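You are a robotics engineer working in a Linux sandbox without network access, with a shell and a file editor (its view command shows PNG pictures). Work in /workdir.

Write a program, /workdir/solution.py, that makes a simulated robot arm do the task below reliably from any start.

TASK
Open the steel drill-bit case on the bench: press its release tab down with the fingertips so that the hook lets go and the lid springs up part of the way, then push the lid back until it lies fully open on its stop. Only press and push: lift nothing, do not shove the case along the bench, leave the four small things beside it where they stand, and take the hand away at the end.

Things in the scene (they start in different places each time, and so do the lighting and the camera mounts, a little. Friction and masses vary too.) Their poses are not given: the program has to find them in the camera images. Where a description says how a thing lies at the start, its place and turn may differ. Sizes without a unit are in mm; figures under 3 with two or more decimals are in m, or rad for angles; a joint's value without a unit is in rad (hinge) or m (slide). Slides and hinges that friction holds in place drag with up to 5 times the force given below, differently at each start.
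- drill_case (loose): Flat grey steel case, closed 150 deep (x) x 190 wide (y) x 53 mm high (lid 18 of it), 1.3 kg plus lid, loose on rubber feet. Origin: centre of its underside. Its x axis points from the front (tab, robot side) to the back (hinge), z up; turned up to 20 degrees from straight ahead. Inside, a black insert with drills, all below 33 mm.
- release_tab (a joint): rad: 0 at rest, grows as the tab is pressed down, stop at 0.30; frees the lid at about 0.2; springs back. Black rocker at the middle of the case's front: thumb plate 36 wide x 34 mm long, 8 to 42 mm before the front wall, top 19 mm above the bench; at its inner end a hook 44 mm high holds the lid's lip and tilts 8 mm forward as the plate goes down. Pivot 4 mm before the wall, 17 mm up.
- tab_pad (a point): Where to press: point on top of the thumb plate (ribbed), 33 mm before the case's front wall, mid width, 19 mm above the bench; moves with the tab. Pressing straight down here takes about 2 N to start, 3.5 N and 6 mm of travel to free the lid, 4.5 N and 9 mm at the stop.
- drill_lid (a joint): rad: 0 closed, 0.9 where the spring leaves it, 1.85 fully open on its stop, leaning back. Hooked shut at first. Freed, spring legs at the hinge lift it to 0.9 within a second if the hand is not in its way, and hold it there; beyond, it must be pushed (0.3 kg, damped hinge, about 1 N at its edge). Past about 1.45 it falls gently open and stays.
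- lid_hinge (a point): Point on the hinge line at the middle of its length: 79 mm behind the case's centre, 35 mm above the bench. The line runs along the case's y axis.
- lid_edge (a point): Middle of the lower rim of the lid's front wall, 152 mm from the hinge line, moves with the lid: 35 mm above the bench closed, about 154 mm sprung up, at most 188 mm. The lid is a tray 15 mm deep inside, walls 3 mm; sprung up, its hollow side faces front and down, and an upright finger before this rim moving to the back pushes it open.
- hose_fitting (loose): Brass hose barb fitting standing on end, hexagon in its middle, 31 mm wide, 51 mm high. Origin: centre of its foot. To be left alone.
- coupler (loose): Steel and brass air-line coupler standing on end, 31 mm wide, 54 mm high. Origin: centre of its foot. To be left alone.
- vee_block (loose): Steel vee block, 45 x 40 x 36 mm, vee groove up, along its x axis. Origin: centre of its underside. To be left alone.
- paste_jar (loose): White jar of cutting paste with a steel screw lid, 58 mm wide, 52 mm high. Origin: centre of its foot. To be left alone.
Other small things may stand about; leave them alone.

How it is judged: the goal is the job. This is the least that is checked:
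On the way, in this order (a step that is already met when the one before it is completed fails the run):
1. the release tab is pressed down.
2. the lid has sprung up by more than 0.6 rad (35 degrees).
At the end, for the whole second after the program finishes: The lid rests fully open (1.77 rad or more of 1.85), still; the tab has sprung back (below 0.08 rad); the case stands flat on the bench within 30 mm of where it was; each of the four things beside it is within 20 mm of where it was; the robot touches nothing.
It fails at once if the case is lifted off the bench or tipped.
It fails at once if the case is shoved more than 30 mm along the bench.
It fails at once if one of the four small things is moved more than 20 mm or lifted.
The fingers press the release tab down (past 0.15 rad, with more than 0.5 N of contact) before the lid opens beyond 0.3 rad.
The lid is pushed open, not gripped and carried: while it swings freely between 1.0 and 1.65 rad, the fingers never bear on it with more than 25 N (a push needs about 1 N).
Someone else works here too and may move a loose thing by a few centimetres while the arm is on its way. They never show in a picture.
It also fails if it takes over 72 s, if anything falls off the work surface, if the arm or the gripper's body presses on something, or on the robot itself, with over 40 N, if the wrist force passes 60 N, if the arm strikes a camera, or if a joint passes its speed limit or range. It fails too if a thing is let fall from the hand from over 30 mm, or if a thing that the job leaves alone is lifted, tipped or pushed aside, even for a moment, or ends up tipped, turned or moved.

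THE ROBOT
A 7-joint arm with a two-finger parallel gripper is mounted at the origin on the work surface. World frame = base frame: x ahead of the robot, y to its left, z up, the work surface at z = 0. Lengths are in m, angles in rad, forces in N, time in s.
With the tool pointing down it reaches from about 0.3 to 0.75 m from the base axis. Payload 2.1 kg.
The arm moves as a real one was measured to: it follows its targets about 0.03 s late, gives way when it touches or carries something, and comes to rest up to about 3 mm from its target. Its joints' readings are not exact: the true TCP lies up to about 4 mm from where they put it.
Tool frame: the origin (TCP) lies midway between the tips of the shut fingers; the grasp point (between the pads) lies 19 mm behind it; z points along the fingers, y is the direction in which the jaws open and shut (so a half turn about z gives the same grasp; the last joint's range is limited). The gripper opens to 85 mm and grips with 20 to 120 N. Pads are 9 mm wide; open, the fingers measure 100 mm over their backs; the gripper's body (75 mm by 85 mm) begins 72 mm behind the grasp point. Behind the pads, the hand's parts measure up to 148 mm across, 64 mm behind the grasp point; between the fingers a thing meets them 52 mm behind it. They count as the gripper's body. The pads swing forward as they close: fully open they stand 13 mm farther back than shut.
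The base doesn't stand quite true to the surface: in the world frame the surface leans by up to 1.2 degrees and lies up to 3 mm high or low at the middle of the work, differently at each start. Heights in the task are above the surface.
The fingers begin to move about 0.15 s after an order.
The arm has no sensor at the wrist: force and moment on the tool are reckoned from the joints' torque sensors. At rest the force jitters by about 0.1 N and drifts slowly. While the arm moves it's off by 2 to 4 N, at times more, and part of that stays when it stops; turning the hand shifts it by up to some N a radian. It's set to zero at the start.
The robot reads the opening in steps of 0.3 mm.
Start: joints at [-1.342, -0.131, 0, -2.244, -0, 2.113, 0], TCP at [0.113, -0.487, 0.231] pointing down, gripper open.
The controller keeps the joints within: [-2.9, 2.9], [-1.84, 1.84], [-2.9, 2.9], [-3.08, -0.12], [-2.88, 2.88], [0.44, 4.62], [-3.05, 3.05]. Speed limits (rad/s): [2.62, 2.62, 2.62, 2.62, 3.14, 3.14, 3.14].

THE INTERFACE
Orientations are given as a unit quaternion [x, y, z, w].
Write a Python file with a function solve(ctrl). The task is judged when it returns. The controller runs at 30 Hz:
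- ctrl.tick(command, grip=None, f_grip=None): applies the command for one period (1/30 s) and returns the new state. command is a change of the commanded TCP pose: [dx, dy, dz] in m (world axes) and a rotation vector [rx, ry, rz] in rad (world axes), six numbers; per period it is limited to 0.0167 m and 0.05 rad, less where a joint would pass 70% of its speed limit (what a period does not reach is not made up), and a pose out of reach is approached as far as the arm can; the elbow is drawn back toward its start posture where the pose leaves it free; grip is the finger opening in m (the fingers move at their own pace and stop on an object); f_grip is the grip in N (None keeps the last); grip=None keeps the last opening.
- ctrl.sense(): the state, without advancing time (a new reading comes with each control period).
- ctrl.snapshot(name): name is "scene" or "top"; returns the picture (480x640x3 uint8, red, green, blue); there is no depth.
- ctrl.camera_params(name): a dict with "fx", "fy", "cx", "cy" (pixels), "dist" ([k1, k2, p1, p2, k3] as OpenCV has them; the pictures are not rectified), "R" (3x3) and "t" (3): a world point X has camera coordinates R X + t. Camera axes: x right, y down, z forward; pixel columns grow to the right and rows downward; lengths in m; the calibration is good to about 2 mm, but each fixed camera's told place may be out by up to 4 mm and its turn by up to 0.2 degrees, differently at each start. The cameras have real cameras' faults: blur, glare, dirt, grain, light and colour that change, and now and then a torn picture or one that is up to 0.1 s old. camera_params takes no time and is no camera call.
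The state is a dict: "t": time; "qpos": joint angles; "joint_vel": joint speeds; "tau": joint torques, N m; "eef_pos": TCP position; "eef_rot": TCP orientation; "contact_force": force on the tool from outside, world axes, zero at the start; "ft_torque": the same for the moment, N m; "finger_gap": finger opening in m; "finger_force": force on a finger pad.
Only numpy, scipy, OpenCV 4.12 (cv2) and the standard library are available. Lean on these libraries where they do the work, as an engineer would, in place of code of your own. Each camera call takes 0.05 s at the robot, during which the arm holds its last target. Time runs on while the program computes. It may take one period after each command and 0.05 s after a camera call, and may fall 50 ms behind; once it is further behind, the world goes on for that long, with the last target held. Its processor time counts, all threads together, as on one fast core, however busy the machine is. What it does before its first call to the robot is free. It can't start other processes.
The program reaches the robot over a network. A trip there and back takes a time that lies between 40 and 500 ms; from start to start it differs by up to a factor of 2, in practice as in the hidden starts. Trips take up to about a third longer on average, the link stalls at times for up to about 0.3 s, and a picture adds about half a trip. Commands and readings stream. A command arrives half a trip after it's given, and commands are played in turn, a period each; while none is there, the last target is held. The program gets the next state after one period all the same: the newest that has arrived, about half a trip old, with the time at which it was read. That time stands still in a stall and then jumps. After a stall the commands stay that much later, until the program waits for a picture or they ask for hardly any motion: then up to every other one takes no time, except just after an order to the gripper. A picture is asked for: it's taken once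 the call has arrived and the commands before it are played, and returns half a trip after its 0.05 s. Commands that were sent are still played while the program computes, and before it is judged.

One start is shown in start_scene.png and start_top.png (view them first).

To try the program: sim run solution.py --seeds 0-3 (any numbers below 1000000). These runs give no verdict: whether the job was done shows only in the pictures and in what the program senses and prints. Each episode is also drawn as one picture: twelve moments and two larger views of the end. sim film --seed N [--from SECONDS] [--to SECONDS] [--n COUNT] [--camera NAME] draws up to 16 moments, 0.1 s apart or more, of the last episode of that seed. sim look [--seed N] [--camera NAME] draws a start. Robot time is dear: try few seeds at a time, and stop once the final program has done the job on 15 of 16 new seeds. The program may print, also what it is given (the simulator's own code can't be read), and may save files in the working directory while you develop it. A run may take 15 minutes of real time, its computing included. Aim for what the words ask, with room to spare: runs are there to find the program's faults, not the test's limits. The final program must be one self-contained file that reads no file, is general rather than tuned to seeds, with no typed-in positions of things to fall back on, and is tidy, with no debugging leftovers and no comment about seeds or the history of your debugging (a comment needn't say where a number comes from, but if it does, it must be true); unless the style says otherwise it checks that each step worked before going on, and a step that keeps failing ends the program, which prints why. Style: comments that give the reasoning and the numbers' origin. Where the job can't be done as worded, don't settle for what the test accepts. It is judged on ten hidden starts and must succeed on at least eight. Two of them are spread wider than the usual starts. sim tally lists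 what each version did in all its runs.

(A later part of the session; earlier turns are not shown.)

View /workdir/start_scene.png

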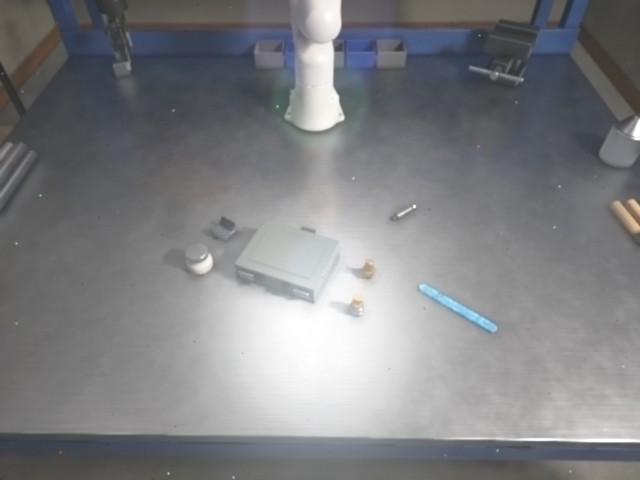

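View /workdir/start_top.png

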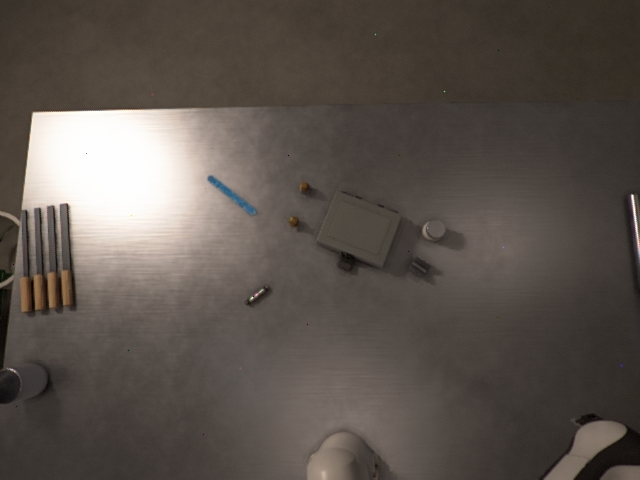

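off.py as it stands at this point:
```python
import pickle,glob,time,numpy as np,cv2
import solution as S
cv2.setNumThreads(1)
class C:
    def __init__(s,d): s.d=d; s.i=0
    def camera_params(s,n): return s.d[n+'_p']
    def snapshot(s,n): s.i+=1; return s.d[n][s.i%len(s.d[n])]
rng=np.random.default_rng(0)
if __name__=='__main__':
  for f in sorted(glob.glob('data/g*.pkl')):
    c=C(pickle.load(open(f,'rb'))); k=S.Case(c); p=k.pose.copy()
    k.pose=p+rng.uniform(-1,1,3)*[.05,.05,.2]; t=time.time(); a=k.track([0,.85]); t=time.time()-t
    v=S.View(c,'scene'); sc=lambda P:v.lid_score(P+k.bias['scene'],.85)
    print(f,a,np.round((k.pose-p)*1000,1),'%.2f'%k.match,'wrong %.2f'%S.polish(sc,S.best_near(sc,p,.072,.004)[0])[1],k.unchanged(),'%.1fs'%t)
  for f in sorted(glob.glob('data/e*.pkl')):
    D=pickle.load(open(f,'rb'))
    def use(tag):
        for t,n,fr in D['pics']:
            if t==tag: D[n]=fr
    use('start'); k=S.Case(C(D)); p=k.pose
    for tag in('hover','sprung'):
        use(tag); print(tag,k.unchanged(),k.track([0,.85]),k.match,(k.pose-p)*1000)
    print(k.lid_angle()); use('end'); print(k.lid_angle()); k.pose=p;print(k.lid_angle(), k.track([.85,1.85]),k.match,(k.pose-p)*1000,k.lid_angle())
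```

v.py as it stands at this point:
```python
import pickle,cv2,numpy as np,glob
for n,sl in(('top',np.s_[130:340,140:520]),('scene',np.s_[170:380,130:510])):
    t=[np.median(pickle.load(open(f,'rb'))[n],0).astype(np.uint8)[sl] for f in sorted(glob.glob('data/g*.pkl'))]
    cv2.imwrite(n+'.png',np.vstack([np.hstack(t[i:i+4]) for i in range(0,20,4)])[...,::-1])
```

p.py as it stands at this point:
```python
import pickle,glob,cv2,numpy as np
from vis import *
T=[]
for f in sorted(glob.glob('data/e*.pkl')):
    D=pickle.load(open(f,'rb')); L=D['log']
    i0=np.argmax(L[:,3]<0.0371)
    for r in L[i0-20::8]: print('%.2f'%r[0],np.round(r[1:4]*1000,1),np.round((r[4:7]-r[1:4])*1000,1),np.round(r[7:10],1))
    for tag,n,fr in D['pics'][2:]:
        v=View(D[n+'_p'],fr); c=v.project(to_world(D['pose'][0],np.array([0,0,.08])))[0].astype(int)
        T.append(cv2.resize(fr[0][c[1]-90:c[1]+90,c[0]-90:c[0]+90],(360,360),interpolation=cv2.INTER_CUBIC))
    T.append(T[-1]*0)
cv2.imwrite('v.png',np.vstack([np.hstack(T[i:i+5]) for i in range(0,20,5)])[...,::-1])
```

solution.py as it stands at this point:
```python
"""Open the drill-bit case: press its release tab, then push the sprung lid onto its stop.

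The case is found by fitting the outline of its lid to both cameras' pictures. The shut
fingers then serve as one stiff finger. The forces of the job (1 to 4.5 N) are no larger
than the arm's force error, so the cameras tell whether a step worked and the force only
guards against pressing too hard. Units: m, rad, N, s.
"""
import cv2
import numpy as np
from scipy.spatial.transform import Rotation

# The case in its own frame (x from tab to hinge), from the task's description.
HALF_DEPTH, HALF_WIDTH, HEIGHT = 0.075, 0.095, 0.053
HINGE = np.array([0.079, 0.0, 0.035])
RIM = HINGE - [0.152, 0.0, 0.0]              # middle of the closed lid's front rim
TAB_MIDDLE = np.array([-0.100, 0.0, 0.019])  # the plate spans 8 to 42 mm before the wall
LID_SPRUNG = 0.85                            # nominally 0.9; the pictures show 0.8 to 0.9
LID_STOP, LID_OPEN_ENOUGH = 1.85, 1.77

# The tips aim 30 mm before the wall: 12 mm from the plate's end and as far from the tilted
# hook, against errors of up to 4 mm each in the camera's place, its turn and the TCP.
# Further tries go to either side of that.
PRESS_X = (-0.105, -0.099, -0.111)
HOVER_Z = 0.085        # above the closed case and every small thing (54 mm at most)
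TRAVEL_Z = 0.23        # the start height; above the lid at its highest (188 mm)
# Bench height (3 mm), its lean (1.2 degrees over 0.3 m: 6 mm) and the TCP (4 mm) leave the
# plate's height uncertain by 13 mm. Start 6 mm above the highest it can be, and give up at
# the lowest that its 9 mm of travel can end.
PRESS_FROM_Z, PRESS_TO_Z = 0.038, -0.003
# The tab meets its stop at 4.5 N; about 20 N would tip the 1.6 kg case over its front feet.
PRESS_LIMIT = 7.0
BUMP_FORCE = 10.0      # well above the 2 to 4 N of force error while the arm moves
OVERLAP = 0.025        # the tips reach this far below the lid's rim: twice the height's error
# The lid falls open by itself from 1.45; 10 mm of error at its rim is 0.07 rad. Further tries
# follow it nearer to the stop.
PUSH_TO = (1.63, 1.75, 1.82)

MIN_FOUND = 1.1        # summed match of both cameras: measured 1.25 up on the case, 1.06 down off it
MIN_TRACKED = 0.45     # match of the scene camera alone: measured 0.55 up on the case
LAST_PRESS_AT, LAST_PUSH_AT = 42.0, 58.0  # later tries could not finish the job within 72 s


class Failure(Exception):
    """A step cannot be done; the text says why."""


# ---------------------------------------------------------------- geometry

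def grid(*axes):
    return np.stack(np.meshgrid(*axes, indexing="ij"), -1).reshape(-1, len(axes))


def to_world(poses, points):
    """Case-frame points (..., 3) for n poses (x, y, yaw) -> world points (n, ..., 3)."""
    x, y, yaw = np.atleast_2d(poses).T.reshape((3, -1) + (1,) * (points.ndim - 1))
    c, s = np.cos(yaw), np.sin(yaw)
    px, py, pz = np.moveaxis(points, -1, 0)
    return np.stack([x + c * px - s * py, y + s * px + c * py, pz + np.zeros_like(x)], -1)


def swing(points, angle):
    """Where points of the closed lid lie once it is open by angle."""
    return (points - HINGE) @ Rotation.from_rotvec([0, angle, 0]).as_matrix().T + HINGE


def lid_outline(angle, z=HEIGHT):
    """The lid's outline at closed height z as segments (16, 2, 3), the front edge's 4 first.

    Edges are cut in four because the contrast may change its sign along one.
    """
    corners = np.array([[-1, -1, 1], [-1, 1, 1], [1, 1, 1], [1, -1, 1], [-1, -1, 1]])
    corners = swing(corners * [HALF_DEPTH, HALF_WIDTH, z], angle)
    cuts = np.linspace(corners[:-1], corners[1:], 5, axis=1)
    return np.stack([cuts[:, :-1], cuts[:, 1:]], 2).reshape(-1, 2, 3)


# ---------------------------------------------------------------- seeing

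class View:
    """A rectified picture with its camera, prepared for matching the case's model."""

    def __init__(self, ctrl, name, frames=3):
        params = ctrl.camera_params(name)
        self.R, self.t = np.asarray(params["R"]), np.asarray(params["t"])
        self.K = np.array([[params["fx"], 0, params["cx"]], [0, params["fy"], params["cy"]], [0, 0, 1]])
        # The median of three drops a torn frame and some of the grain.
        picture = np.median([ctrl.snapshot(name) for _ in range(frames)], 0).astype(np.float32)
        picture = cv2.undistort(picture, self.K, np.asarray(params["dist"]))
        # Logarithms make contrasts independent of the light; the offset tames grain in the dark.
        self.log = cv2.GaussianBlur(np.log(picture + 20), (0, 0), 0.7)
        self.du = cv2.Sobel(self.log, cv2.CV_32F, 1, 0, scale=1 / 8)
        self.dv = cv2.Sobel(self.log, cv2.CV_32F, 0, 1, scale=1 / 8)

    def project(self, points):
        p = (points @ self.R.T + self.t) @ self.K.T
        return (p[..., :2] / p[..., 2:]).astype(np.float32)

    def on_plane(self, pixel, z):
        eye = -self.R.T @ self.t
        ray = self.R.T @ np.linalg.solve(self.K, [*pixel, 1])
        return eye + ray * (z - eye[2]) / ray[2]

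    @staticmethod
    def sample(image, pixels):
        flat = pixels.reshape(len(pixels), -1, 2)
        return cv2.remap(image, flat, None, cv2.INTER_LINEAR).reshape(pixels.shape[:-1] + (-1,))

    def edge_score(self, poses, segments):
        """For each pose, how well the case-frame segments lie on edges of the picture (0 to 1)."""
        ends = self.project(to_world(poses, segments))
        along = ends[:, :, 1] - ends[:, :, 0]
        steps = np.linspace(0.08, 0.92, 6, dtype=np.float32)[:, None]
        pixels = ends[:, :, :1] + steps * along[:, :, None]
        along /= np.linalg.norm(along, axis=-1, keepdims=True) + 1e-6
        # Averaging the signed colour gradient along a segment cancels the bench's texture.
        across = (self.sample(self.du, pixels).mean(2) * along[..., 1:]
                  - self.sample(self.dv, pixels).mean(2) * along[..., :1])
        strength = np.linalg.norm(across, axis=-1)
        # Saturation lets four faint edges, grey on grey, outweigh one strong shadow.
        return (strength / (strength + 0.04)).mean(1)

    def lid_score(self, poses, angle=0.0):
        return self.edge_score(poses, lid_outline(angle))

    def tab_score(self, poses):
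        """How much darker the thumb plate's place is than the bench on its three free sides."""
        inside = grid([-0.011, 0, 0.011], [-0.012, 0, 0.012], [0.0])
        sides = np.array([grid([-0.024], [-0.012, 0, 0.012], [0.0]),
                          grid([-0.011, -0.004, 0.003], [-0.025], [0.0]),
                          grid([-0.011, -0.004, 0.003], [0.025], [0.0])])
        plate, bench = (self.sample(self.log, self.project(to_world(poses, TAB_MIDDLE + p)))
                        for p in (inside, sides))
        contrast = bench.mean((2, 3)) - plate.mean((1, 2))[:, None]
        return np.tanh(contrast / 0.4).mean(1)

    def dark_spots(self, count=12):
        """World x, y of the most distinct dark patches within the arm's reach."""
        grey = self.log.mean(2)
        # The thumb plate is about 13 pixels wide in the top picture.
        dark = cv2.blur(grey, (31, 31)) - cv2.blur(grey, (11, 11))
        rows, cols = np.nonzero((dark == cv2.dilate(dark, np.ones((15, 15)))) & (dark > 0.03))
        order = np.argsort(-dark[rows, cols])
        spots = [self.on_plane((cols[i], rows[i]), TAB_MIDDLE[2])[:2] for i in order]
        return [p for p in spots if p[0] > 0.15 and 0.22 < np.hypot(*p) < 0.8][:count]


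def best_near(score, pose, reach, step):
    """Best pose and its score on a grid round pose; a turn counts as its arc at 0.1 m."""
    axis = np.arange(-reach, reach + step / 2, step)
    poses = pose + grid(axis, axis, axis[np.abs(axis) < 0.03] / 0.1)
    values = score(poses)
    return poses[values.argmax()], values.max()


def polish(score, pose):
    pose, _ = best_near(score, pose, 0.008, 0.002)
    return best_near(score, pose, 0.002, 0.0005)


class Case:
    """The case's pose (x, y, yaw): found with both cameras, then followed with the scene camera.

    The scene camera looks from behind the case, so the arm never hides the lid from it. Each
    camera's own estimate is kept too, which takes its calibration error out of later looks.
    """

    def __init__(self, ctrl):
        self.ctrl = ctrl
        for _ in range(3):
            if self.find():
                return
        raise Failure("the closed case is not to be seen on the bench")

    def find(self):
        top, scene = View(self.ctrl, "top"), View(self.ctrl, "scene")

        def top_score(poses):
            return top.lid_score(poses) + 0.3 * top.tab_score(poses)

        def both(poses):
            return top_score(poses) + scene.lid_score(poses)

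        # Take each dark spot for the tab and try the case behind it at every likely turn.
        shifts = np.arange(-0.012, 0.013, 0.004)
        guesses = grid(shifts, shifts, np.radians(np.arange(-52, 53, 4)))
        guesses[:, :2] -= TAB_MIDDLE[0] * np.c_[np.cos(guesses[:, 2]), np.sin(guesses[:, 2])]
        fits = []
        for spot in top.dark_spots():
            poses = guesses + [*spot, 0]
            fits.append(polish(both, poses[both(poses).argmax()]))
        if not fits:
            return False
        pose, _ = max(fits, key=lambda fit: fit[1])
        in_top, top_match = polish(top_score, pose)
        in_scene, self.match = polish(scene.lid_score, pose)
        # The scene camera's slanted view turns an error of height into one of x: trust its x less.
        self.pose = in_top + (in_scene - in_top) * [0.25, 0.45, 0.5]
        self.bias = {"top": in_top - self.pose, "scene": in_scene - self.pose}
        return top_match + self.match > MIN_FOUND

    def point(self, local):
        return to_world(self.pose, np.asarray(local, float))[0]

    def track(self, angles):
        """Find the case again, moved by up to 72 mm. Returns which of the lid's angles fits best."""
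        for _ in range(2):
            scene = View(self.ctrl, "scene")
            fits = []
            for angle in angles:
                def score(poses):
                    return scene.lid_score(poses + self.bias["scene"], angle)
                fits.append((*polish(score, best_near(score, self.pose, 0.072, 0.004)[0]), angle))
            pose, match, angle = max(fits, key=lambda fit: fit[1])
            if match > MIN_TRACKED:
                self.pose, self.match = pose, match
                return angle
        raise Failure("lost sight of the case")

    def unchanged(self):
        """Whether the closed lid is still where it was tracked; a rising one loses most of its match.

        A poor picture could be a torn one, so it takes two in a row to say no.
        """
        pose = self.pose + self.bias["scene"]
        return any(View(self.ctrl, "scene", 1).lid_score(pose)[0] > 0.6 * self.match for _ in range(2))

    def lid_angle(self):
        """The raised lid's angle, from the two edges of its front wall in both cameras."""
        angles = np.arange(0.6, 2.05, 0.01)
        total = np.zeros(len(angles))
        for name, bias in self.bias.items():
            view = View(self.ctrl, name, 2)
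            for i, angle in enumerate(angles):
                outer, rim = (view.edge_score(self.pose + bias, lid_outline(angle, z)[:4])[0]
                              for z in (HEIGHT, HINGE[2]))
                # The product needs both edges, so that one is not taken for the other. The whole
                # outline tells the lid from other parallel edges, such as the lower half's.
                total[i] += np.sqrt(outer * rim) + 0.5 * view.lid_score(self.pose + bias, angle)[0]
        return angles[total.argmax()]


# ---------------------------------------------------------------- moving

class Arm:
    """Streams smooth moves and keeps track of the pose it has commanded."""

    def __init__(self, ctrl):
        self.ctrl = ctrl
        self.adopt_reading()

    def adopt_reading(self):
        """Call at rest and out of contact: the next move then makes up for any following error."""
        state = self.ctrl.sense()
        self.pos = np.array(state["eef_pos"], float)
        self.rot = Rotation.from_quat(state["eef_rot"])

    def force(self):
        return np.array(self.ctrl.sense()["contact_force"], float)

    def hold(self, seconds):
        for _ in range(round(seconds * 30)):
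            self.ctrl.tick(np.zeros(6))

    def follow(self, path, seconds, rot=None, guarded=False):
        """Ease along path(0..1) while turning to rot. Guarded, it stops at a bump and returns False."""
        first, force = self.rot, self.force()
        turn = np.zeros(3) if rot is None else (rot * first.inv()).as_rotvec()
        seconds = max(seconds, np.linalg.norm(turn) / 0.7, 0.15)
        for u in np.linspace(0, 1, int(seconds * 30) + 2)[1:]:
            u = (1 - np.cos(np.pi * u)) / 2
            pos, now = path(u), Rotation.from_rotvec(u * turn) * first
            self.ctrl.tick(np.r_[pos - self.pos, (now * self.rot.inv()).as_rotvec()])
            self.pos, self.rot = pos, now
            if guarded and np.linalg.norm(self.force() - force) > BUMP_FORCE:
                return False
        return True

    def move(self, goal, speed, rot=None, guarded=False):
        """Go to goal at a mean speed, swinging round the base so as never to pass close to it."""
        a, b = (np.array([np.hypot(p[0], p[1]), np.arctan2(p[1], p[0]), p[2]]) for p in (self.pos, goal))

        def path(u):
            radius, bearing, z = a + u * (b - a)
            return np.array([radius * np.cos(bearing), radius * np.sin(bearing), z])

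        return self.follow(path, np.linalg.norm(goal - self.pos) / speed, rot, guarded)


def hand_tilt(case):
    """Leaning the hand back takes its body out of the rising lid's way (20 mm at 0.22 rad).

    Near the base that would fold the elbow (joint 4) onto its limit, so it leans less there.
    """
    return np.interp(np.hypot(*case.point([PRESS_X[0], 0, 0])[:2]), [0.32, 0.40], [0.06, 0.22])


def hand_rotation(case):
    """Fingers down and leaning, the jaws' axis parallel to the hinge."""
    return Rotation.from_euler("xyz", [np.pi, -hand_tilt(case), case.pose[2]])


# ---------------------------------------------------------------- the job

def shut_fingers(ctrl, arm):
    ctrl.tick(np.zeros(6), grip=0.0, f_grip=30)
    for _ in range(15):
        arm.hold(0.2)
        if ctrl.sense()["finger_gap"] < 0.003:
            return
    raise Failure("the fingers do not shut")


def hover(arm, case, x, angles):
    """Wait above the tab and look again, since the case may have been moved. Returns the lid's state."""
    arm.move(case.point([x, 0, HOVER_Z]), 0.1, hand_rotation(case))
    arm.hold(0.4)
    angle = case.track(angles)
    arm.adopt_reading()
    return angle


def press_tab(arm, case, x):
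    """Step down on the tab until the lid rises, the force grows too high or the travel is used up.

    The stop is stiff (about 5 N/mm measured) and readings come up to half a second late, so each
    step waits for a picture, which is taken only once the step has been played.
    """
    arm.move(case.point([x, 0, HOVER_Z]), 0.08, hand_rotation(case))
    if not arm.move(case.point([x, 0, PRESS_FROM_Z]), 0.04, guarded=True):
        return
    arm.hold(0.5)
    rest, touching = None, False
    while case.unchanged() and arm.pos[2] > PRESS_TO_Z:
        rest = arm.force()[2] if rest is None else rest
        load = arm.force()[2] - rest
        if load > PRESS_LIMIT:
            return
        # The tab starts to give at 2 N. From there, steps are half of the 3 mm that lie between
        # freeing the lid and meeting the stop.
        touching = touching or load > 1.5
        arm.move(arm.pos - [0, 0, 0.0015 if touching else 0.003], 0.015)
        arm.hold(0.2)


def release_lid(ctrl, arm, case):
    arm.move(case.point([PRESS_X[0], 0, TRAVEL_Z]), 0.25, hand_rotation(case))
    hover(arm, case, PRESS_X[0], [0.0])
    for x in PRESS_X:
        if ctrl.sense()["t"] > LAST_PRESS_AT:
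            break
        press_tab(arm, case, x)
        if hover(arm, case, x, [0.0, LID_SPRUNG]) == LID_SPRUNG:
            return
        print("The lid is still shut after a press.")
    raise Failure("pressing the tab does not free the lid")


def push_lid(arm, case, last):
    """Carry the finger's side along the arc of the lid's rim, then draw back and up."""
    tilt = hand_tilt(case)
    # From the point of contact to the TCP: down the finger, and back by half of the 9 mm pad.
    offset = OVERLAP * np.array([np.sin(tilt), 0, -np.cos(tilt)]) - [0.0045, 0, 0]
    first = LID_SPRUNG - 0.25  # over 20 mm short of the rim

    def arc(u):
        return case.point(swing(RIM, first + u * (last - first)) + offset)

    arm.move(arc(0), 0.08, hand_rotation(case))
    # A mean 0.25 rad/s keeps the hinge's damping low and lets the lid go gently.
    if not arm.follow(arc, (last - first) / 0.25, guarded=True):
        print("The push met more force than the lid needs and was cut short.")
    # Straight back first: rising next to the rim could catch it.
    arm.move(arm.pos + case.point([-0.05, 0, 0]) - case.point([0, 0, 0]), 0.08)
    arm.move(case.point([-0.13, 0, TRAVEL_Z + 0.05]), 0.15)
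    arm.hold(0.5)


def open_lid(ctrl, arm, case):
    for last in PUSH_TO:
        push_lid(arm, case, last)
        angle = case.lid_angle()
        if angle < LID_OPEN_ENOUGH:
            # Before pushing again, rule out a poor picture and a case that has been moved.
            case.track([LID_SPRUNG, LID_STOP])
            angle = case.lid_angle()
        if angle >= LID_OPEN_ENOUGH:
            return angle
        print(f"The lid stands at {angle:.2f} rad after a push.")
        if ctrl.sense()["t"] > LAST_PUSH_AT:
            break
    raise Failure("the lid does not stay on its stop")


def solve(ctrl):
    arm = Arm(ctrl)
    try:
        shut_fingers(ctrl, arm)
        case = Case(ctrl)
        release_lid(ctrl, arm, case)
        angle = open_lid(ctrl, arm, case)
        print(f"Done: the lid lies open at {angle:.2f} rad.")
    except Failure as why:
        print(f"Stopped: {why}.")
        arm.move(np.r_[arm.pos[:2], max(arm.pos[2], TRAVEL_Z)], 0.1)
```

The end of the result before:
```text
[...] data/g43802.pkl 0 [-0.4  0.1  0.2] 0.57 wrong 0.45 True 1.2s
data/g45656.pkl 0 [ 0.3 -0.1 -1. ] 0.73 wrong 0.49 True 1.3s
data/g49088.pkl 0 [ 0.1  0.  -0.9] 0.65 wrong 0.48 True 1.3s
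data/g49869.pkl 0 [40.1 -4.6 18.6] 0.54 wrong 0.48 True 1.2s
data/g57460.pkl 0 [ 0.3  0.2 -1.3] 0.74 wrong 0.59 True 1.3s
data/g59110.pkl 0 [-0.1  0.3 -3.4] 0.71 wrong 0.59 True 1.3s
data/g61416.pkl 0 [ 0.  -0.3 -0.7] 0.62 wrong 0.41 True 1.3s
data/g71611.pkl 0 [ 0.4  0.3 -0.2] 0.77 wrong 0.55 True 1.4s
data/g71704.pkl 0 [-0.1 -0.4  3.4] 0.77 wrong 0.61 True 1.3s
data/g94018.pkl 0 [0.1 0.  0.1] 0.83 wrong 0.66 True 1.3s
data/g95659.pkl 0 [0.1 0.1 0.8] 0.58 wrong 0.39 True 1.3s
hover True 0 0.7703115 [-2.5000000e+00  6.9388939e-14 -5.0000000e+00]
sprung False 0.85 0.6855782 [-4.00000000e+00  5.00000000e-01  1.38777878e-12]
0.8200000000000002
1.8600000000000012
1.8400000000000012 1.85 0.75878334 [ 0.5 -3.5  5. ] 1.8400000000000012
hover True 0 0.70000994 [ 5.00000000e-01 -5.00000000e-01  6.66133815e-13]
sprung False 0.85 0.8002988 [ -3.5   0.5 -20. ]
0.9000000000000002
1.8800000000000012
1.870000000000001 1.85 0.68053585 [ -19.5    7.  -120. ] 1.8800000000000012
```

```bash
cd /workdir; python3 - <<'E'
s=open('solution.py').read()
s=s.replace('''    def dark_spots(''','''    def back_wall(self, poses):
        """The look of the case's back wall at each pose, scaled so that dot products correlate."""
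        points = grid([HINGE[0]], np.linspace(-0.084, 0.084, 25), np.linspace(0.010, 0.040, 5))
        grey = self.sample(self.log, self.project(to_world(poses, points))).mean(2).reshape(-1, 25, 5)
        # Without each row's mean, only the hinges and springs count, not lines along the wall.
        grey = (grey - grey.mean(1, keepdims=True)).reshape(len(grey), -1)
        return grey / (np.linalg.norm(grey, axis=1, keepdims=True) + 1e-6)

    def dark_spots(''')
s=s.replace('''        return top_match + self.match''','''        self.wall = scene.back_wall(in_scene)[0]
        return top_match + self.match''')
open('solution.py','w').write(s)
E
cat > off2.py <<'E'
from off import *
def rep(name,k,v,p):
    ax=np.arange(-.072,.073,.004); P=p+rng.uniform(-1,1,3)*[.002,.002,.02]+S.grid(ax,ax,ax[abs(ax)<.03]/.1); Q=P+k.bias['scene']
    w=v.back_wall(Q)@k.wall; far=np.linalg.norm(P[:,:2]-p[:2],axis=1)>.012; o=name
    for a in(0,.85):
        e=v.lid_score(Q,a); t=e+.5*w; i=np.argmax(t*~far)
        o+='  a=%.2f near %.2f (e %.2f w %.2f) far %.2f'%(a,t[i],e[i],w[i],t[far].max())
    print(o)
for f in sorted(glob.glob('data/g*.pkl')):
    d=pickle.load(open(f,'rb')); fr=d['scene']; d['scene']=fr[:2]; c=C(d); k=S.Case(c); d['scene']=fr[2:]
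    rep(f,k,S.View(c,'scene'),k.pose)
for f in sorted(glob.glob('data/e*.pkl')):
    D=pickle.load(open(f,'rb'))
    def use(tag):
        for t,n,fr in D['pics']:
            if t==tag: D[n]=fr
    use('start'); c=C(D);k=S.Case(c)
    for tag in('hover','sprung'): use(tag); rep(tag,k,S.View(c,'scene'),k.pose)
E
python3 off2.py
```

```text
data/g000.pkl  a=0.00 near 1.18 (e 0.69 w 0.98) far 0.79  a=0.85 near 0.76 (e 0.27 w 0.98) far 0.80
data/g001.pkl  a=0.00 near 1.26 (e 0.78 w 0.96) far 0.78  a=0.85 near 0.86 (e 0.38 w 0.96) far 0.74
data/g002.pkl  a=0.00 near 1.21 (e 0.71 w 0.99) far 0.75  a=0.85 near 0.80 (e 0.31 w 0.99) far 0.69
data/g003.pkl  a=0.00 near 1.24 (e 0.76 w 0.96) far 0.76  a=0.85 near 0.83 (e 0.41 w 0.82) far 0.77
data/g00815.pkl  a=0.00 near 1.23 (e 0.74 w 0.98) far 0.77  a=0.85 near 0.82 (e 0.38 w 0.88) far 0.77
data/g06830.pkl  a=0.00 near 1.17 (e 0.69 w 0.96) far 0.82  a=0.85 near 0.77 (e 0.30 w 0.94) far 0.83
data/g34253.pkl  a=0.00 near 1.27 (e 0.79 w 0.96) far 0.75  a=0.85 near 0.82 (e 0.34 w 0.96) far 0.73
data/g37853.pkl  a=0.00 near 1.17 (e 0.69 w 0.97) far 0.80  a=0.85 near 0.76 (e 0.28 w 0.96) far 0.82
data/g39880.pkl  a=0.00 near 1.09 (e 0.60 w 0.97) far 0.80  a=0.85 near 0.74 (e 0.27 w 0.94) far 0.76
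data/g43802.pkl  a=0.00 near 1.03 (e 0.56 w 0.95) far 0.72  a=0.85 near 0.87 (e 0.39 w 0.95) far 0.70
data/g45656.pkl  a=0.00 near 1.21 (e 0.73 w 0.97) far 0.76  a=0.85 near 0.84 (e 0.41 w 0.86) far 0.72
data/g49088.pkl  a=0.00 near 1.15 (e 0.65 w 0.99) far 0.84  a=0.85 near 0.85 (e 0.39 w 0.93) far 0.78
data/g49869.pkl  a=0.00 near 1.00 (e 0.53 w 0.93) far 0.76  a=0.85 near 0.87 (e 0.41 w 0.91) far 0.72
data/g57460.pkl  a=0.00 near 1.23 (e 0.74 w 0.99) far 0.76  a=0.85 near 0.83 (e 0.37 w 0.93) far 0.77
data/g59110.pkl  a=0.00 near 1.20 (e 0.70 w 0.99) far 0.83  a=0.85 near 0.89 (e 0.42 w 0.95) far 0.87
data/g61416.pkl  a=0.00 near 1.10 (e 0.61 w 0.98) far 0.66  a=0.85 near 0.79 (e 0.30 w 0.98) far 0.62
data/g71611.pkl  a=0.00 near 1.22 (e 0.76 w 0.92) far 0.80  a=0.85 near 0.92 (e 0.45 w 0.92) far 0.73
data/g71704.pkl  a=0.00 near 1.23 (e 0.75 w 0.97) far 0.78  a=0.85 near 0.76 (e 0.40 w 0.73) far 0.76
data/g94018.pkl  a=0.00 near 1.32 (e 0.83 w 0.98) far 0.76  a=0.85 near 0.94 (e 0.46 w 0.95) far 0.79
data/g95659.pkl  a=0.00 near 1.05 (e 0.56 w 0.99) far 0.84  a=0.85 near 0.76 (e 0.28 w 0.97) far 0.80
hover  a=0.00 near 1.22 (e 0.74 w 0.96) far 0.75  a=0.85 near 0.85 (e 0.41 w 0.88) far 0.82
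sprung  a=0.00 near 0.58 (e 0.30 w 0.56) far 0.68  a=0.85 near 0.87 (e 0.67 w 0.40) far 0.68
hover  a=0.00 near 1.16 (e 0.67 w 0.98) far 0.78  a=0.85 near 0.79 (e 0.30 w 0.98) far 0.69
sprung  a=0.00 near 0.65 (e 0.37 w 0.55) far 0.57  a=0.85 near 1.05 (e 0.79 w 0.52) far 0.71
```

```bash
cd /workdir; python3 - <<'E'
s=open('solution.py').read()
a=s.index('    def track('); b=s.index('    def lid_angle(')
s=s[:a]+'''    def scene_score(self, scene, poses, angle):
        """Outline plus back wall: the outline alone can slide onto the parallel edges of the case."""
        poses = poses + self.bias["scene"]
        return scene.lid_score(poses, angle) + 0.5 * scene.back_wall(poses) @ self.wall

    def track(self, angles):
        """Find the case again, moved by up to 72 mm. Returns which of the lid's angles fits best."""
        for _ in range(2):
            scene = View(self.ctrl, "scene")
            fits = []
            for angle in angles:
                def score(poses):
                    # In a close call, the case has more likely stayed than been moved.
                    moved = np.linalg.norm(poses[:, :2] - self.pose[:2], axis=1) > 0.012
                    return self.scene_score(scene, poses, angle) - 0.08 * moved
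                fits.append((*polish(score, best_near(score, self.pose, 0.072, 0.004)[0]), angle))
            pose, match, angle = max(fits, key=lambda fit: fit[1])
            if match > MIN_TRACKED:
                self.pose, self.match = pose, match
                return angle
        raise Failure("lost sight of the case")

    def unchanged(self):
        """Whether the closed case is still as it was tracked; a risen lid halves the match.

        A poor picture could be a torn one, so it takes two in a row to say no.
        """
        return any(self.scene_score(View(self.ctrl, "scene", 1), self.pose, 0.0)[0] > 0.7 * self.match
                   for _ in range(2))

'''+s[b:]
s=s.replace("in_scene, self.match = polish","in_scene, scene_match = polish").replace("top_match + self.match","top_match + scene_match")
s=s.replace("MIN_TRACKED = 0.45     # match of the scene camera alone: measured 0.55 up on the case","MIN_TRACKED = 0.6      # scene camera's match: measured about 1.1 lid shut, 0.9 lid sprung")
open('solution.py','w').write(s)
E
cat > hook.py <<'E'

import pickle
_solve=solve
def _wrap(cls,name,fmt):
    f=getattr(cls,name)
    def g(self,*a,**k):
        p=getattr(self,'pose',None); r=f(self,*a,**k); print('%.1f %s'%(self.ctrl.sense()['t'],name),fmt(self,p,r)); return r
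    setattr(cls,name,g)
_wrap(Case,'find',lambda s,p,r:(r,s.pose.round(3),(s.bias['scene']*1e3).round(1)))
_wrap(Case,'track',lambda s,p,r:(r,((s.pose-p)*1e3).round(1),round(float(s.match),2)))
_wrap(Case,'lid_angle',lambda s,p,r:round(r,2))
_ss=Case.scene_score; _L=[]
def _s2(self,scene,poses,angle):
    r=_ss(self,scene,poses,angle)
    if len(r)==1: s=self.ctrl.sense(); _L.append('%.1f/%.1f/%.2f'%(s['eef_pos'][2]*1e3,s['contact_force'][2],r[0]/self.match))
    return r
Case.scene_score=_s2
class _P:
    def __init__(s,c): s.c=c; s.pics=[]; s.q=[]
    def __getattr__(s,n): return getattr(s.c,n)
    def snapshot(s,n): im=s.c.snapshot(n); s.pics.append((s.c.sense()['t'],n,im)); return im
    def tick(s,*a,**k): r=s.c.tick(*a,**k); s.q.append(np.r_[r['t'],r['qpos'],r['eef_pos'],r['contact_force']]); return r
def solve(ctrl):
    p=_P(ctrl); _solve(p); print('z/F/match',' '.join(_L)); q=np.array(p.q); print('q4min %.2f q6 %.2f q7 %.2f'%(q[:,4].min(),q[:,6].max(),abs(q[:,7]).max()))
    k=int(abs(ctrl.camera_params('top')['t'].sum())*1e7)%100000; print('id',k)
    pickle.dump(dict(pics=p.pics,q=q,top_p=ctrl.camera_params('top'),scene_p=ctrl.camera_params('scene')),open('/workdir/data/r%05d.pkl'%k,'wb'))
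E
cat solution.py hook.py > dev.py; sim run dev.py --seeds 5,11,14,16
```

```text
seed 5: ran (35.25 s, 1.6 s of it while the program computed)
  peaks (forces smoothed over 0.04 s; joint_speed as a share of its limit): {'wrist_N': 3.55, 'joint_speed': 0.3}
  printed:
    3.9 find (np.True_, array([ 0.543,  0.026, -0.122]), array([ 4.1, -2.2,  7.5]))
    9.9 track (0.0, array([-0.5, -0.5,  5. ]), 1.08)
    24.5 track (0.85, array([ 0.5,  1. , -5. ]), 1.02)
    33.8 lid_angle 1.85
    Done: the lid lies open at 1.85 rad.
    z/F/match 37.7/-0.2/0.99 34.7/0.3/1.00 31.8/-0.9/1.01 28.8/-1.1/1.02 25.8/-0.8/1.02 22.8/-0.8/1.01 19.8/2.7/1.02 19.0/2.1/1.01 17.4/2.5/1.00 16.0/3.1/0.99 14.6/3.0/0.90 13.3/3.7/0.52 13.3/3.8/0.51
    q4min -2.80 q6 3.09 q7 0.57
    id 49869
seed 11: ran (41.33 s, 1.97 s of it while the program computed)
  peaks (forces smoothed over 0.04 s; joint_speed as a share of its limit): {'wrist_N': 3.06, 'joint_speed': 0.3}
  printed:
    4.9 find (np.True_, array([ 0.566, -0.068, -0.202]), array([ 5.6, -0.8, -2.5]))
    11.2 track (0.0, array([0., 0., 0.]), 1.2)
    30.1 track (0.85, array([ 2. , -1.5, 20. ]), 0.98)
    39.8 lid_angle 1.82
    Done: the lid lies open at 1.82 rad.
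    z/F/match 38.1/0.6/1.02 35.1/1.7/1.02 32.2/2.0/1.02 29.2/1.0/1.02 26.2/-0.1/1.02 23.2/0.8/1.03 20.2/1.3/1.03 17.2/2.4/1.03 16.4/2.8/1.03 14.8/3.4/1.03 13.5/3.0/1.03 12.1/3.9/1.02 10.7/3.7/0.60 10.7/3.8/0.56
    q4min -2.72 q6 3.09 q7 0.27
    id 37853
seed 14: ran (73.25 s, 4.36 s of it while the program computed)
  peaks (forces smoothed over 0.04 s; joint_speed as a share of its limit): {'wrist_N': 4.02, 'joint_speed': 0.23}
  printed:
    4.5 find (np.True_, array([ 0.508, -0.158,  0.372]), array([ 4.5, -1.4, -2.5]))
    10.7 track (0.0, array([0., 0., 0.]), 1.26)
    25.7 track (0.85, array([0.5, 1. , 0. ]), 1.29)
    35.3 lid_angle 1.72
    37.2 track (1.85, array([-3.5,  0.5,  0. ]), 0.85)
    39.3 lid_angle 1.73
    The lid stands at 1.73 rad after a push.
    51.2 lid_angle 1.73
    53.2 track (1.85, array([ 0.5, -1. , 10. ]), 0.81)
    55.1 lid_angle 1.73
    The lid stands at 1.73 rad after a push.
    67.5 lid_angle 1.73
    69.5 track (1.85, array([ 0.5, -1. ,  0. ]), 0.85)
    71.5 lid_angle 1.73
    The lid stands at 1.73 rad after a push.
    Stopped: the lid does not stay on its stop.
    z/F/match 38.6/0.6/1.00 35.4/0.2/0.99 32.5/-0.4/1.00 29.5/0.4/1.00 26.7/-0.1/1.00 23.5/0.7/1.00 20.6/1.7/1.00 18.0/2.5/1.00 17.0/2.9/0.99 15.5/3.9/0.81 14.3/4.8/0.61 14.3/4.7/0.62
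    q4min -2.67 q6 2.90 q7 1.42
    id 71611
seed 16: ran (36.89 s, 1.93 s of it while the program computed)
  peaks (forces smoothed over 0.04 s; joint_speed as a share of its limit): {'wrist_N': 3.28, 'joint_speed': 0.27}
  printed:
    4.8 find (np.True_, array([ 0.638, -0.044,  0.002]), array([ 4.1,  3.6, -7.5]))
    11.4 track (0.0, array([0., 0., 0.]), 1.04)
    25.8 track (0.85, array([-0.5,  0.5,  0. ]), 1.06)
    35.4 lid_angle 1.85
    Done: the lid lies open at 1.85 rad.
    z/F/match 38.5/1.9/1.01 35.6/1.4/1.01 32.6/1.0/1.00 29.7/0.5/1.01 26.7/1.8/1.01 24.0/3.1/1.01 21.4/3.7/1.01 20.4/4.5/1.01 18.8/4.6/0.78 17.7/5.2/0.59 17.7/5.1/0.59
    q4min -2.50 q6 2.98 q7 0.20
    id 95659
seed 5 drawn, picture: /workdir/pics/film_26_5.png
seed 11 drawn, picture: /workdir/pics/film_26_11.png
seed 14 drawn, picture: /workdir/pics/film_26_14.png
seed 16 drawn, picture: /workdir/pics/film_26_16.png
4 run
```

```bash
cd /workdir; cat > k3.py <<'E'
from off import *
import sys
def load(f):
    D=pickle.load(open(f,'rb')); P=D['pics']
    D['top']=[p[2] for p in P if p[1]=='top'][:3]; D['scene']=[p[2] for p in P if p[1]=='scene'][:3]
    c=C(D); k=S.Case(c)
    D['top']=[p[2] for p in P if p[1]=='top'][-2:]; D['scene']=[p[2] for p in P if p[1]=='scene'][-2:]
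    return c,k
if __name__=='__main__':
  T=[]
  for f in sorted(glob.glob('data/r*.pkl')):
    c_,k=load(f); r=[]
    for n in('top','scene'):
        v=S.View(c_,n,2); p=k.pose+k.bias[n]
        c=v.project(S.to_world(p,np.array([0.06,0,.1])))[0].astype(int)
        im=(np.exp(v.log)-20)[c[1]-70:c[1]+70,c[0]-70:c[0]+70]; im=np.clip(im*130/im.mean(),0,255).astype(np.uint8)
        im=cv2.resize(im,None,fx=3,fy=3,interpolation=cv2.INTER_CUBIC)
        for z,col in((.053,(255,0,0)),(.035,(0,255,0))):
          for q in v.project(S.to_world(p,S.lid_outline(1.85,z)[:4].reshape(-1,3)))[0]: cv2.circle(im,tuple((((q-c+70)*3+1)*16).astype(int)),24,col,-1,cv2.LINE_AA,4)
          print(f,n,z,' '.join('%.2f'%v.edge_score(p,S.lid_outline(a,z)[:4])[0] for a in np.arange(1.67,2,.02)))
        r.append(im)
    T.append(np.vstack(r))
  cv2.imwrite('v.png',np.hstack(T)[...,::-1])
E
python3 k3.py
```

View /workdir/v.png

```text
data/r37853.pkl top 0.053 0.32 0.56 0.82 0.85 0.77 0.51 0.12 0.17 0.49 0.67 0.66 0.53 0.31 0.18 0.18 0.20 0.21
data/r37853.pkl top 0.035 0.19 0.12 0.13 0.20 0.28 0.35 0.32 0.55 0.81 0.85 0.78 0.54 0.14 0.15 0.46 0.66 0.67
data/r37853.pkl scene 0.053 0.29 0.48 0.76 0.68 0.53 0.34 0.19 0.64 0.81 0.76 0.40 0.28 0.51 0.37 0.21 0.21 0.20
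data/r37853.pkl scene 0.035 0.57 0.39 0.35 0.33 0.25 0.23 0.36 0.65 0.76 0.62 0.46 0.33 0.34 0.72 0.82 0.70 0.40
data/r49869.pkl top 0.053 0.31 0.55 0.86 0.91 0.87 0.72 0.29 0.20 0.26 0.33 0.32 0.22 0.11 0.08 0.09 0.11 0.13
data/r49869.pkl top 0.035 0.43 0.21 0.27 0.22 0.21 0.22 0.31 0.55 0.86 0.91 0.88 0.74 0.31 0.19 0.26 0.33 0.32
data/r49869.pkl scene 0.053 0.37 0.56 0.79 0.79 0.57 0.36 0.18 0.38 0.69 0.75 0.57 0.06 0.21 0.16 0.13 0.05 0.07
data/r49869.pkl scene 0.035 0.52 0.45 0.40 0.43 0.47 0.40 0.40 0.68 0.81 0.74 0.48 0.31 0.14 0.50 0.73 0.73 0.44
data/r71611.pkl top 0.053 0.34 0.54 0.86 0.90 0.85 0.61 0.15 0.21 0.25 0.28 0.23 0.10 0.14 0.09 0.07 0.10 0.10
data/r71611.pkl top 0.035 0.49 0.38 0.59 0.62 0.38 0.33 0.33 0.57 0.87 0.90 0.84 0.61 0.15 0.21 0.24 0.28 0.24
data/r71611.pkl scene 0.053 0.65 0.86 0.89 0.83 0.62 0.35 0.13 0.54 0.75 0.67 0.27 0.09 0.28 0.17 0.11 0.14 0.14
data/r71611.pkl scene 0.035 0.51 0.53 0.72 0.79 0.77 0.47 0.79 0.89 0.88 0.77 0.51 0.28 0.18 0.65 0.75 0.57 0.15
data/r95659.pkl top 0.053 0.24 0.59 0.85 0.89 0.87 0.77 0.46 0.18 0.29 0.36 0.38 0.32 0.20 0.14 0.16 0.17 0.15
data/r95659.pkl top 0.035 0.37 0.18 0.18 0.20 0.16 0.23 0.25 0.57 0.84 0.89 0.88 0.79 0.51 0.18 0.28 0.35 0.39
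data/r95659.pkl scene 0.053 0.25 0.30 0.72 0.84 0.72 0.40 0.21 0.16 0.58 0.71 0.55 0.26 0.20 0.30 0.12 0.08 0.09
data/r95659.pkl scene 0.035 0.32 0.31 0.26 0.25 0.25 0.20 0.28 0.41 0.80 0.83 0.61 0.32 0.16 0.32 0.65 0.71 0.43
```

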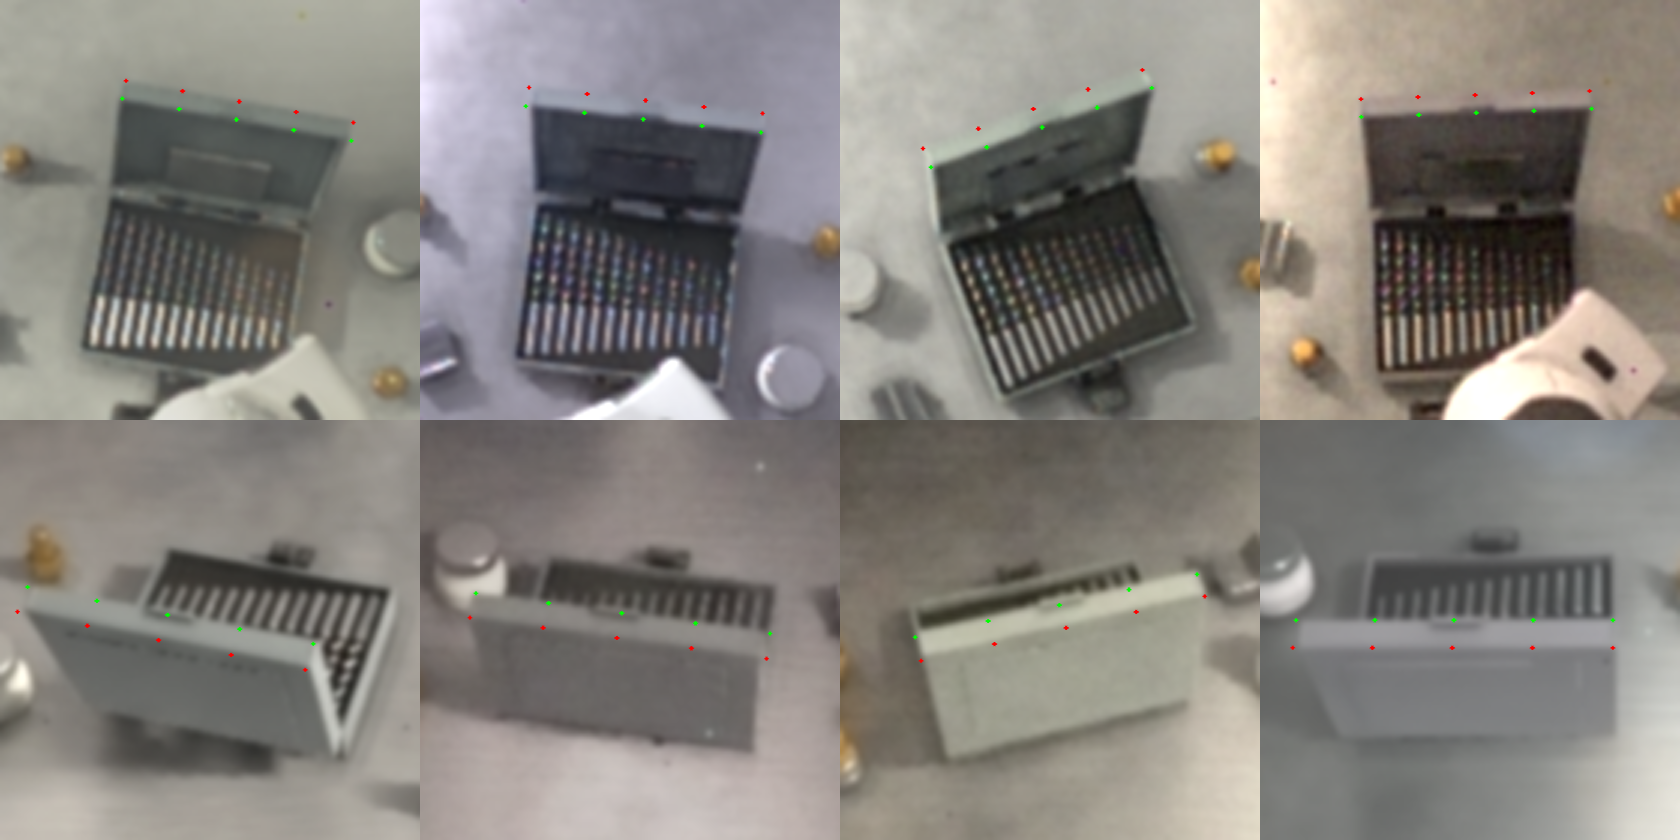

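```bash
cd /workdir; python3 - <<'E'
s=open('solution.py').read()
a=s.index('    def lid_angle('); b=s.index('# ---------------------------------------------------------------- moving')
s=s[:a]+'''    def lid_angle(self):
        """The raised lid's angle, from where both cameras see its front wall."""
        top, scene = View(self.ctrl, "top", 2), View(self.ctrl, "scene", 2)
        in_top, in_scene = self.pose + self.bias["top"], self.pose + self.bias["scene"]
        # Two rows of points: on the wall, and as far beyond its rim, where one sees the hollow.
        rows = np.array([grid([-HALF_DEPTH], np.linspace(-0.08, 0.08, 12), [HINGE[2] + dz])
                         for dz in (0.008, -0.008)])

        def score(angle):
            outer, rim = lid_outline(angle)[:4], lid_outline(angle, HINGE[2])[:4]
            edges = np.sqrt(scene.edge_score(in_scene, outer) * scene.edge_score(in_scene, rim))
            edges += top.edge_score(in_top, rim)
            # The wall's two edges lie only 0.12 rad apart. That the wall faces the light and the
            # hollow lies in shade keeps one from being taken for the other.
            wall, hollow = top.sample(top.log, top.project(to_world(in_top, swing(rows, angle))))[0].mean((1, 2))
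            return edges[0] + np.tanh((wall - hollow) / 0.4)

        return max(np.arange(0.6, 2.05, 0.01), key=score)


'''+s[b:]
s=s.replace("42.0, 58.0  # later","40.0, 52.0  # later")
open('solution.py','w').write(s)
E
cat > k4.py <<'E'
from k3 import *
import builtins
def mx(it,key=None,**k):
    it=list(it) if key else it
    if key and isinstance(it[0],float):
        A=np.array(it); s=np.array([key(a) for a in A]); i=s.argmax(); o=np.where(abs(A-A[i])>.06,s,-9); print('  best %.2f %.2f 2nd %.2f %.2f'%(A[i],s[i],A[o.argmax()],o.max()))
    return builtins.max(it,key=key)
S.max=mx
for f in sorted(glob.glob('data/r*.pkl')):
    c,k=load(f); print(f,end=''); k.lid_angle()
for f in sorted(glob.glob('data/e*.pkl')):
    D=pickle.load(open(f,'rb'))
    def use(tag):
        for t,n,fr in D['pics']:
            if t==tag: D[n]=fr
    use('start'); c=C(D);k=S.Case(c)
    for tag in('sprung','end'): use(tag); print(tag,end=''); k.lid_angle()
E
python3 k4.py; cat solution.py hook.py > dev.py; sim run dev.py --seeds 100-105
```

```text
data/r37853.pkl  best 1.84 2.37 2nd 1.30 1.52
data/r49869.pkl  best 1.84 2.62 2nd 1.33 1.72
data/r71611.pkl  best 1.84 2.61 2nd 1.42 1.83
data/r95659.pkl  best 1.85 2.58 2nd 1.26 1.91
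sprung  best 0.91 1.67 2nd 0.60 0.93
end  best 1.84 2.31 2nd 1.34 1.37
sprung  best 0.89 2.44 2nd 0.97 2.20
end  best 1.87 2.24 2nd 1.81 1.89
seed 100: ran (59.04 s, 3.6 s of it while the program computed)
  peaks (forces smoothed over 0.04 s; joint_speed as a share of its limit): {'wrist_N': 3.04, 'joint_speed': 0.29}
  printed:
    4.4 find (np.True_, array([ 0.561, -0.053, -0.369]), array([1.9, 4.4, 0. ]))
    10.7 track (0.0, array([-0.5,  0.5, -5. ]), 1.14)
    26.3 track (0.85, array([ 3.5, -4. , 15. ]), 1.08)
    36.0 lid_angle 1.32
    38.0 track (1.85, array([ 3.,  9., 25.]), 0.88)
    40.5 lid_angle 1.32
    The lid stands at 1.32 rad after a push.
    52.5 lid_angle 1.32
    55.2 track (1.85, array([-1., -1.,  5.]), 0.89)
    57.3 lid_angle 1.32
    The lid stands at 1.32 rad after a push.
    Stopped: the lid does not stay on its stop.
    z/F/match 38.0/2.1/1.01 35.0/1.9/1.02 32.0/1.6/1.02 29.0/2.7/1.01 26.0/2.2/1.01 23.1/1.8/1.01 20.7/4.2/1.01 19.3/3.7/1.01 17.9/3.3/1.01 16.5/3.2/1.02 15.1/3.4/0.65 15.1/3.5/0.62
    q4min -2.71 q6 3.03 q7 0.77
    id 70015
seed 101: ran (35.38 s, 1.68 s of it while the program computed)
  peaks (forces smoothed over 0.04 s; joint_speed as a share of its limit): {'wrist_N': 3.75, 'joint_speed': 0.26}
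  printed:
    3.7 find (np.True_, array([0.61 , 0.059, 0.479]), array([ 4.5,  0.8, -5. ]))
    9.9 track (0.0, array([0., 0., 0.]), 1.21)
    24.9 track (0.85, array([0.5, 0. , 5. ]), 0.91)
    34.0 lid_angle 1.83
    Done: the lid lies open at 1.83 rad.
    z/F/match 38.8/0.2/1.02 35.7/0.6/1.02 32.7/0.2/1.02 29.7/0.0/1.02 26.7/0.9/1.03 23.6/0.5/1.03 20.6/0.3/1.03 17.8/2.5/1.02 17.1/3.1/1.02 15.5/2.6/1.02 14.2/2.9/1.03 12.8/3.1/0.81 11.6/3.5/0.49 11.6/3.6/0.49
    q4min -2.53 q6 2.97 q7 0.77
    id 69375
seed 102: ran (55.63 s, 3.33 s of it while the program computed)
  peaks (forces smoothed over 0.04 s; joint_speed as a share of its limit): {'wrist_N': 3.48, 'joint_speed': 0.25}
  printed:
    4.0 find (np.True_, array([ 0.572, -0.049, -0.598]), array([ 0. , -1.4,  0. ]))
    10.1 track (0.0, array([ 0.5, -0.5,  5. ]), 1.2)
    25.5 track (0.85, array([ 7.,  2., -5.]), 0.92)
    34.8 lid_angle 1.26
    36.7 track (1.85, array([-9. , -3.5,  0. ]), 0.86)
    38.5 lid_angle 1.29
    The lid stands at 1.29 rad after a push.
    50.2 lid_angle 1.31
    52.1 track (1.85, array([1. , 0.5, 0. ]), 0.87)
    53.9 lid_angle 1.31
    The lid stands at 1.31 rad after a push.
    Stopped: the lid does not stay on its stop.
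    z/F/match 38.4/0.4/1.01 35.2/0.6/1.01 32.4/0.4/1.01 29.4/-0.1/1.01 26.4/0.9/1.01 23.4/0.1/1.03 20.4/-0.1/1.03 18.0/2.8/1.03 16.9/3.4/1.03 15.5/3.9/1.03 14.1/3.9/1.03 12.7/4.1/0.59 12.7/4.1/0.44
    q4min -2.60 q6 2.94 q7 1.12
    id 92622
seed 103: ran (34.93 s, 1.72 s of it while the program computed)
  peaks (forces smoothed over 0.04 s; joint_speed as a share of its limit): {'wrist_N': 3.71, 'joint_speed': 0.3}
  printed:
    3.9 find (np.True_, array([ 0.536, -0.169, -0.234]), array([ 4.9, -4.4,  0. ]))
    9.5 track (0.0, array([0., 0., 0.]), 1.21)
    24.4 track (0.85, array([-1. , -2.5, 10. ]), 1.05)
    33.5 lid_angle 1.83
    Done: the lid lies open at 1.83 rad.
    z/F/match 38.3/0.9/1.00 35.3/0.3/1.00 32.3/0.4/1.00 29.3/-0.5/1.00 26.3/-0.6/1.00 23.3/-0.3/1.01 20.3/0.8/1.00 17.2/1.3/1.00 14.7/2.4/1.00 13.6/2.7/1.00 12.1/2.5/1.00 10.8/2.6/0.67 10.8/2.6/0.58
    q4min -2.75 q6 3.10 q7 0.27
    id 1688
seed 104: ran (55.07 s, 3.02 s of it while the program computed)
  peaks (forces smoothed over 0.04 s; joint_speed as a share of its limit): {'wrist_N': 3.95, 'joint_speed': 0.26}
  printed:
    4.3 find (np.True_, array([ 0.588,  0.   , -0.411]), array([ 7.1,  1.1, -2.5]))
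    10.6 track (0.0, array([ 0.5,  0.5, -5. ]), 1.18)
    24.6 track (0.85, array([ 4. , -1.5, 20. ]), 1.01)
    34.0 lid_angle 1.29
    35.8 track (1.85, array([ 0. ,  4.5, 20. ]), 0.92)
    37.7 lid_angle 1.3
    The lid stands at 1.30 rad after a push.
    49.4 lid_angle 1.3
    51.4 track (1.85, array([0., 0., 0.]), 0.91)
    53.3 lid_angle 1.3
    The lid stands at 1.30 rad after a push.
    Stopped: the lid does not stay on its stop.
    z/F/match 38.6/0.6/1.02 35.3/0.5/1.02 32.4/0.7/1.02 29.4/1.1/1.02 26.5/1.0/1.02 23.5/0.1/1.02 20.8/1.8/1.02 18.2/1.6/1.02 15.3/2.7/0.70 14.3/3.3/0.62 14.3/3.2/0.62
    q4min -2.60 q6 2.96 q7 0.95
    id 43457
seed 105: ran (34.03 s, 1.58 s of it while the program computed)
  peaks (forces smoothed over 0.04 s; joint_speed as a share of its limit): {'wrist_N': 3.8, 'joint_speed': 0.27}
  printed:
    3.8 find (np.True_, array([0.514, 0.234, 0.03 ]), array([ -7.5,  -3.3, -20. ]))
    10.4 track (0.0, array([-1.,  0.,  0.]), 1.19)
    23.6 track (0.85, array([2., 1., 0.]), 0.97)
    32.6 lid_angle 1.84
    Done: the lid lies open at 1.84 rad.
    z/F/match 37.8/-1.2/1.01 34.8/-0.5/1.01 32.0/-0.2/1.01 28.9/-0.7/1.01 26.0/-0.0/1.02 23.7/2.6/1.01 22.5/2.6/1.01 21.1/2.9/1.00 19.7/2.9/0.77 18.4/2.8/0.51 18.4/2.8/0.52
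    q4min -2.68 q6 2.98 q7 0.98
    id 87491
seed 100 drawn, picture: /workdir/pics/film_32_100.png
seed 101 drawn, picture: /workdir/pics/film_32_101.png
seed 102 drawn, picture: /workdir/pics/film_32_102.png
seed 103 drawn, picture: /workdir/pics/film_32_103.png
seed 104 drawn, picture: /workdir/pics/film_32_104.png
seed 105 drawn, picture: /workdir/pics/film_32_105.png
6 run
```

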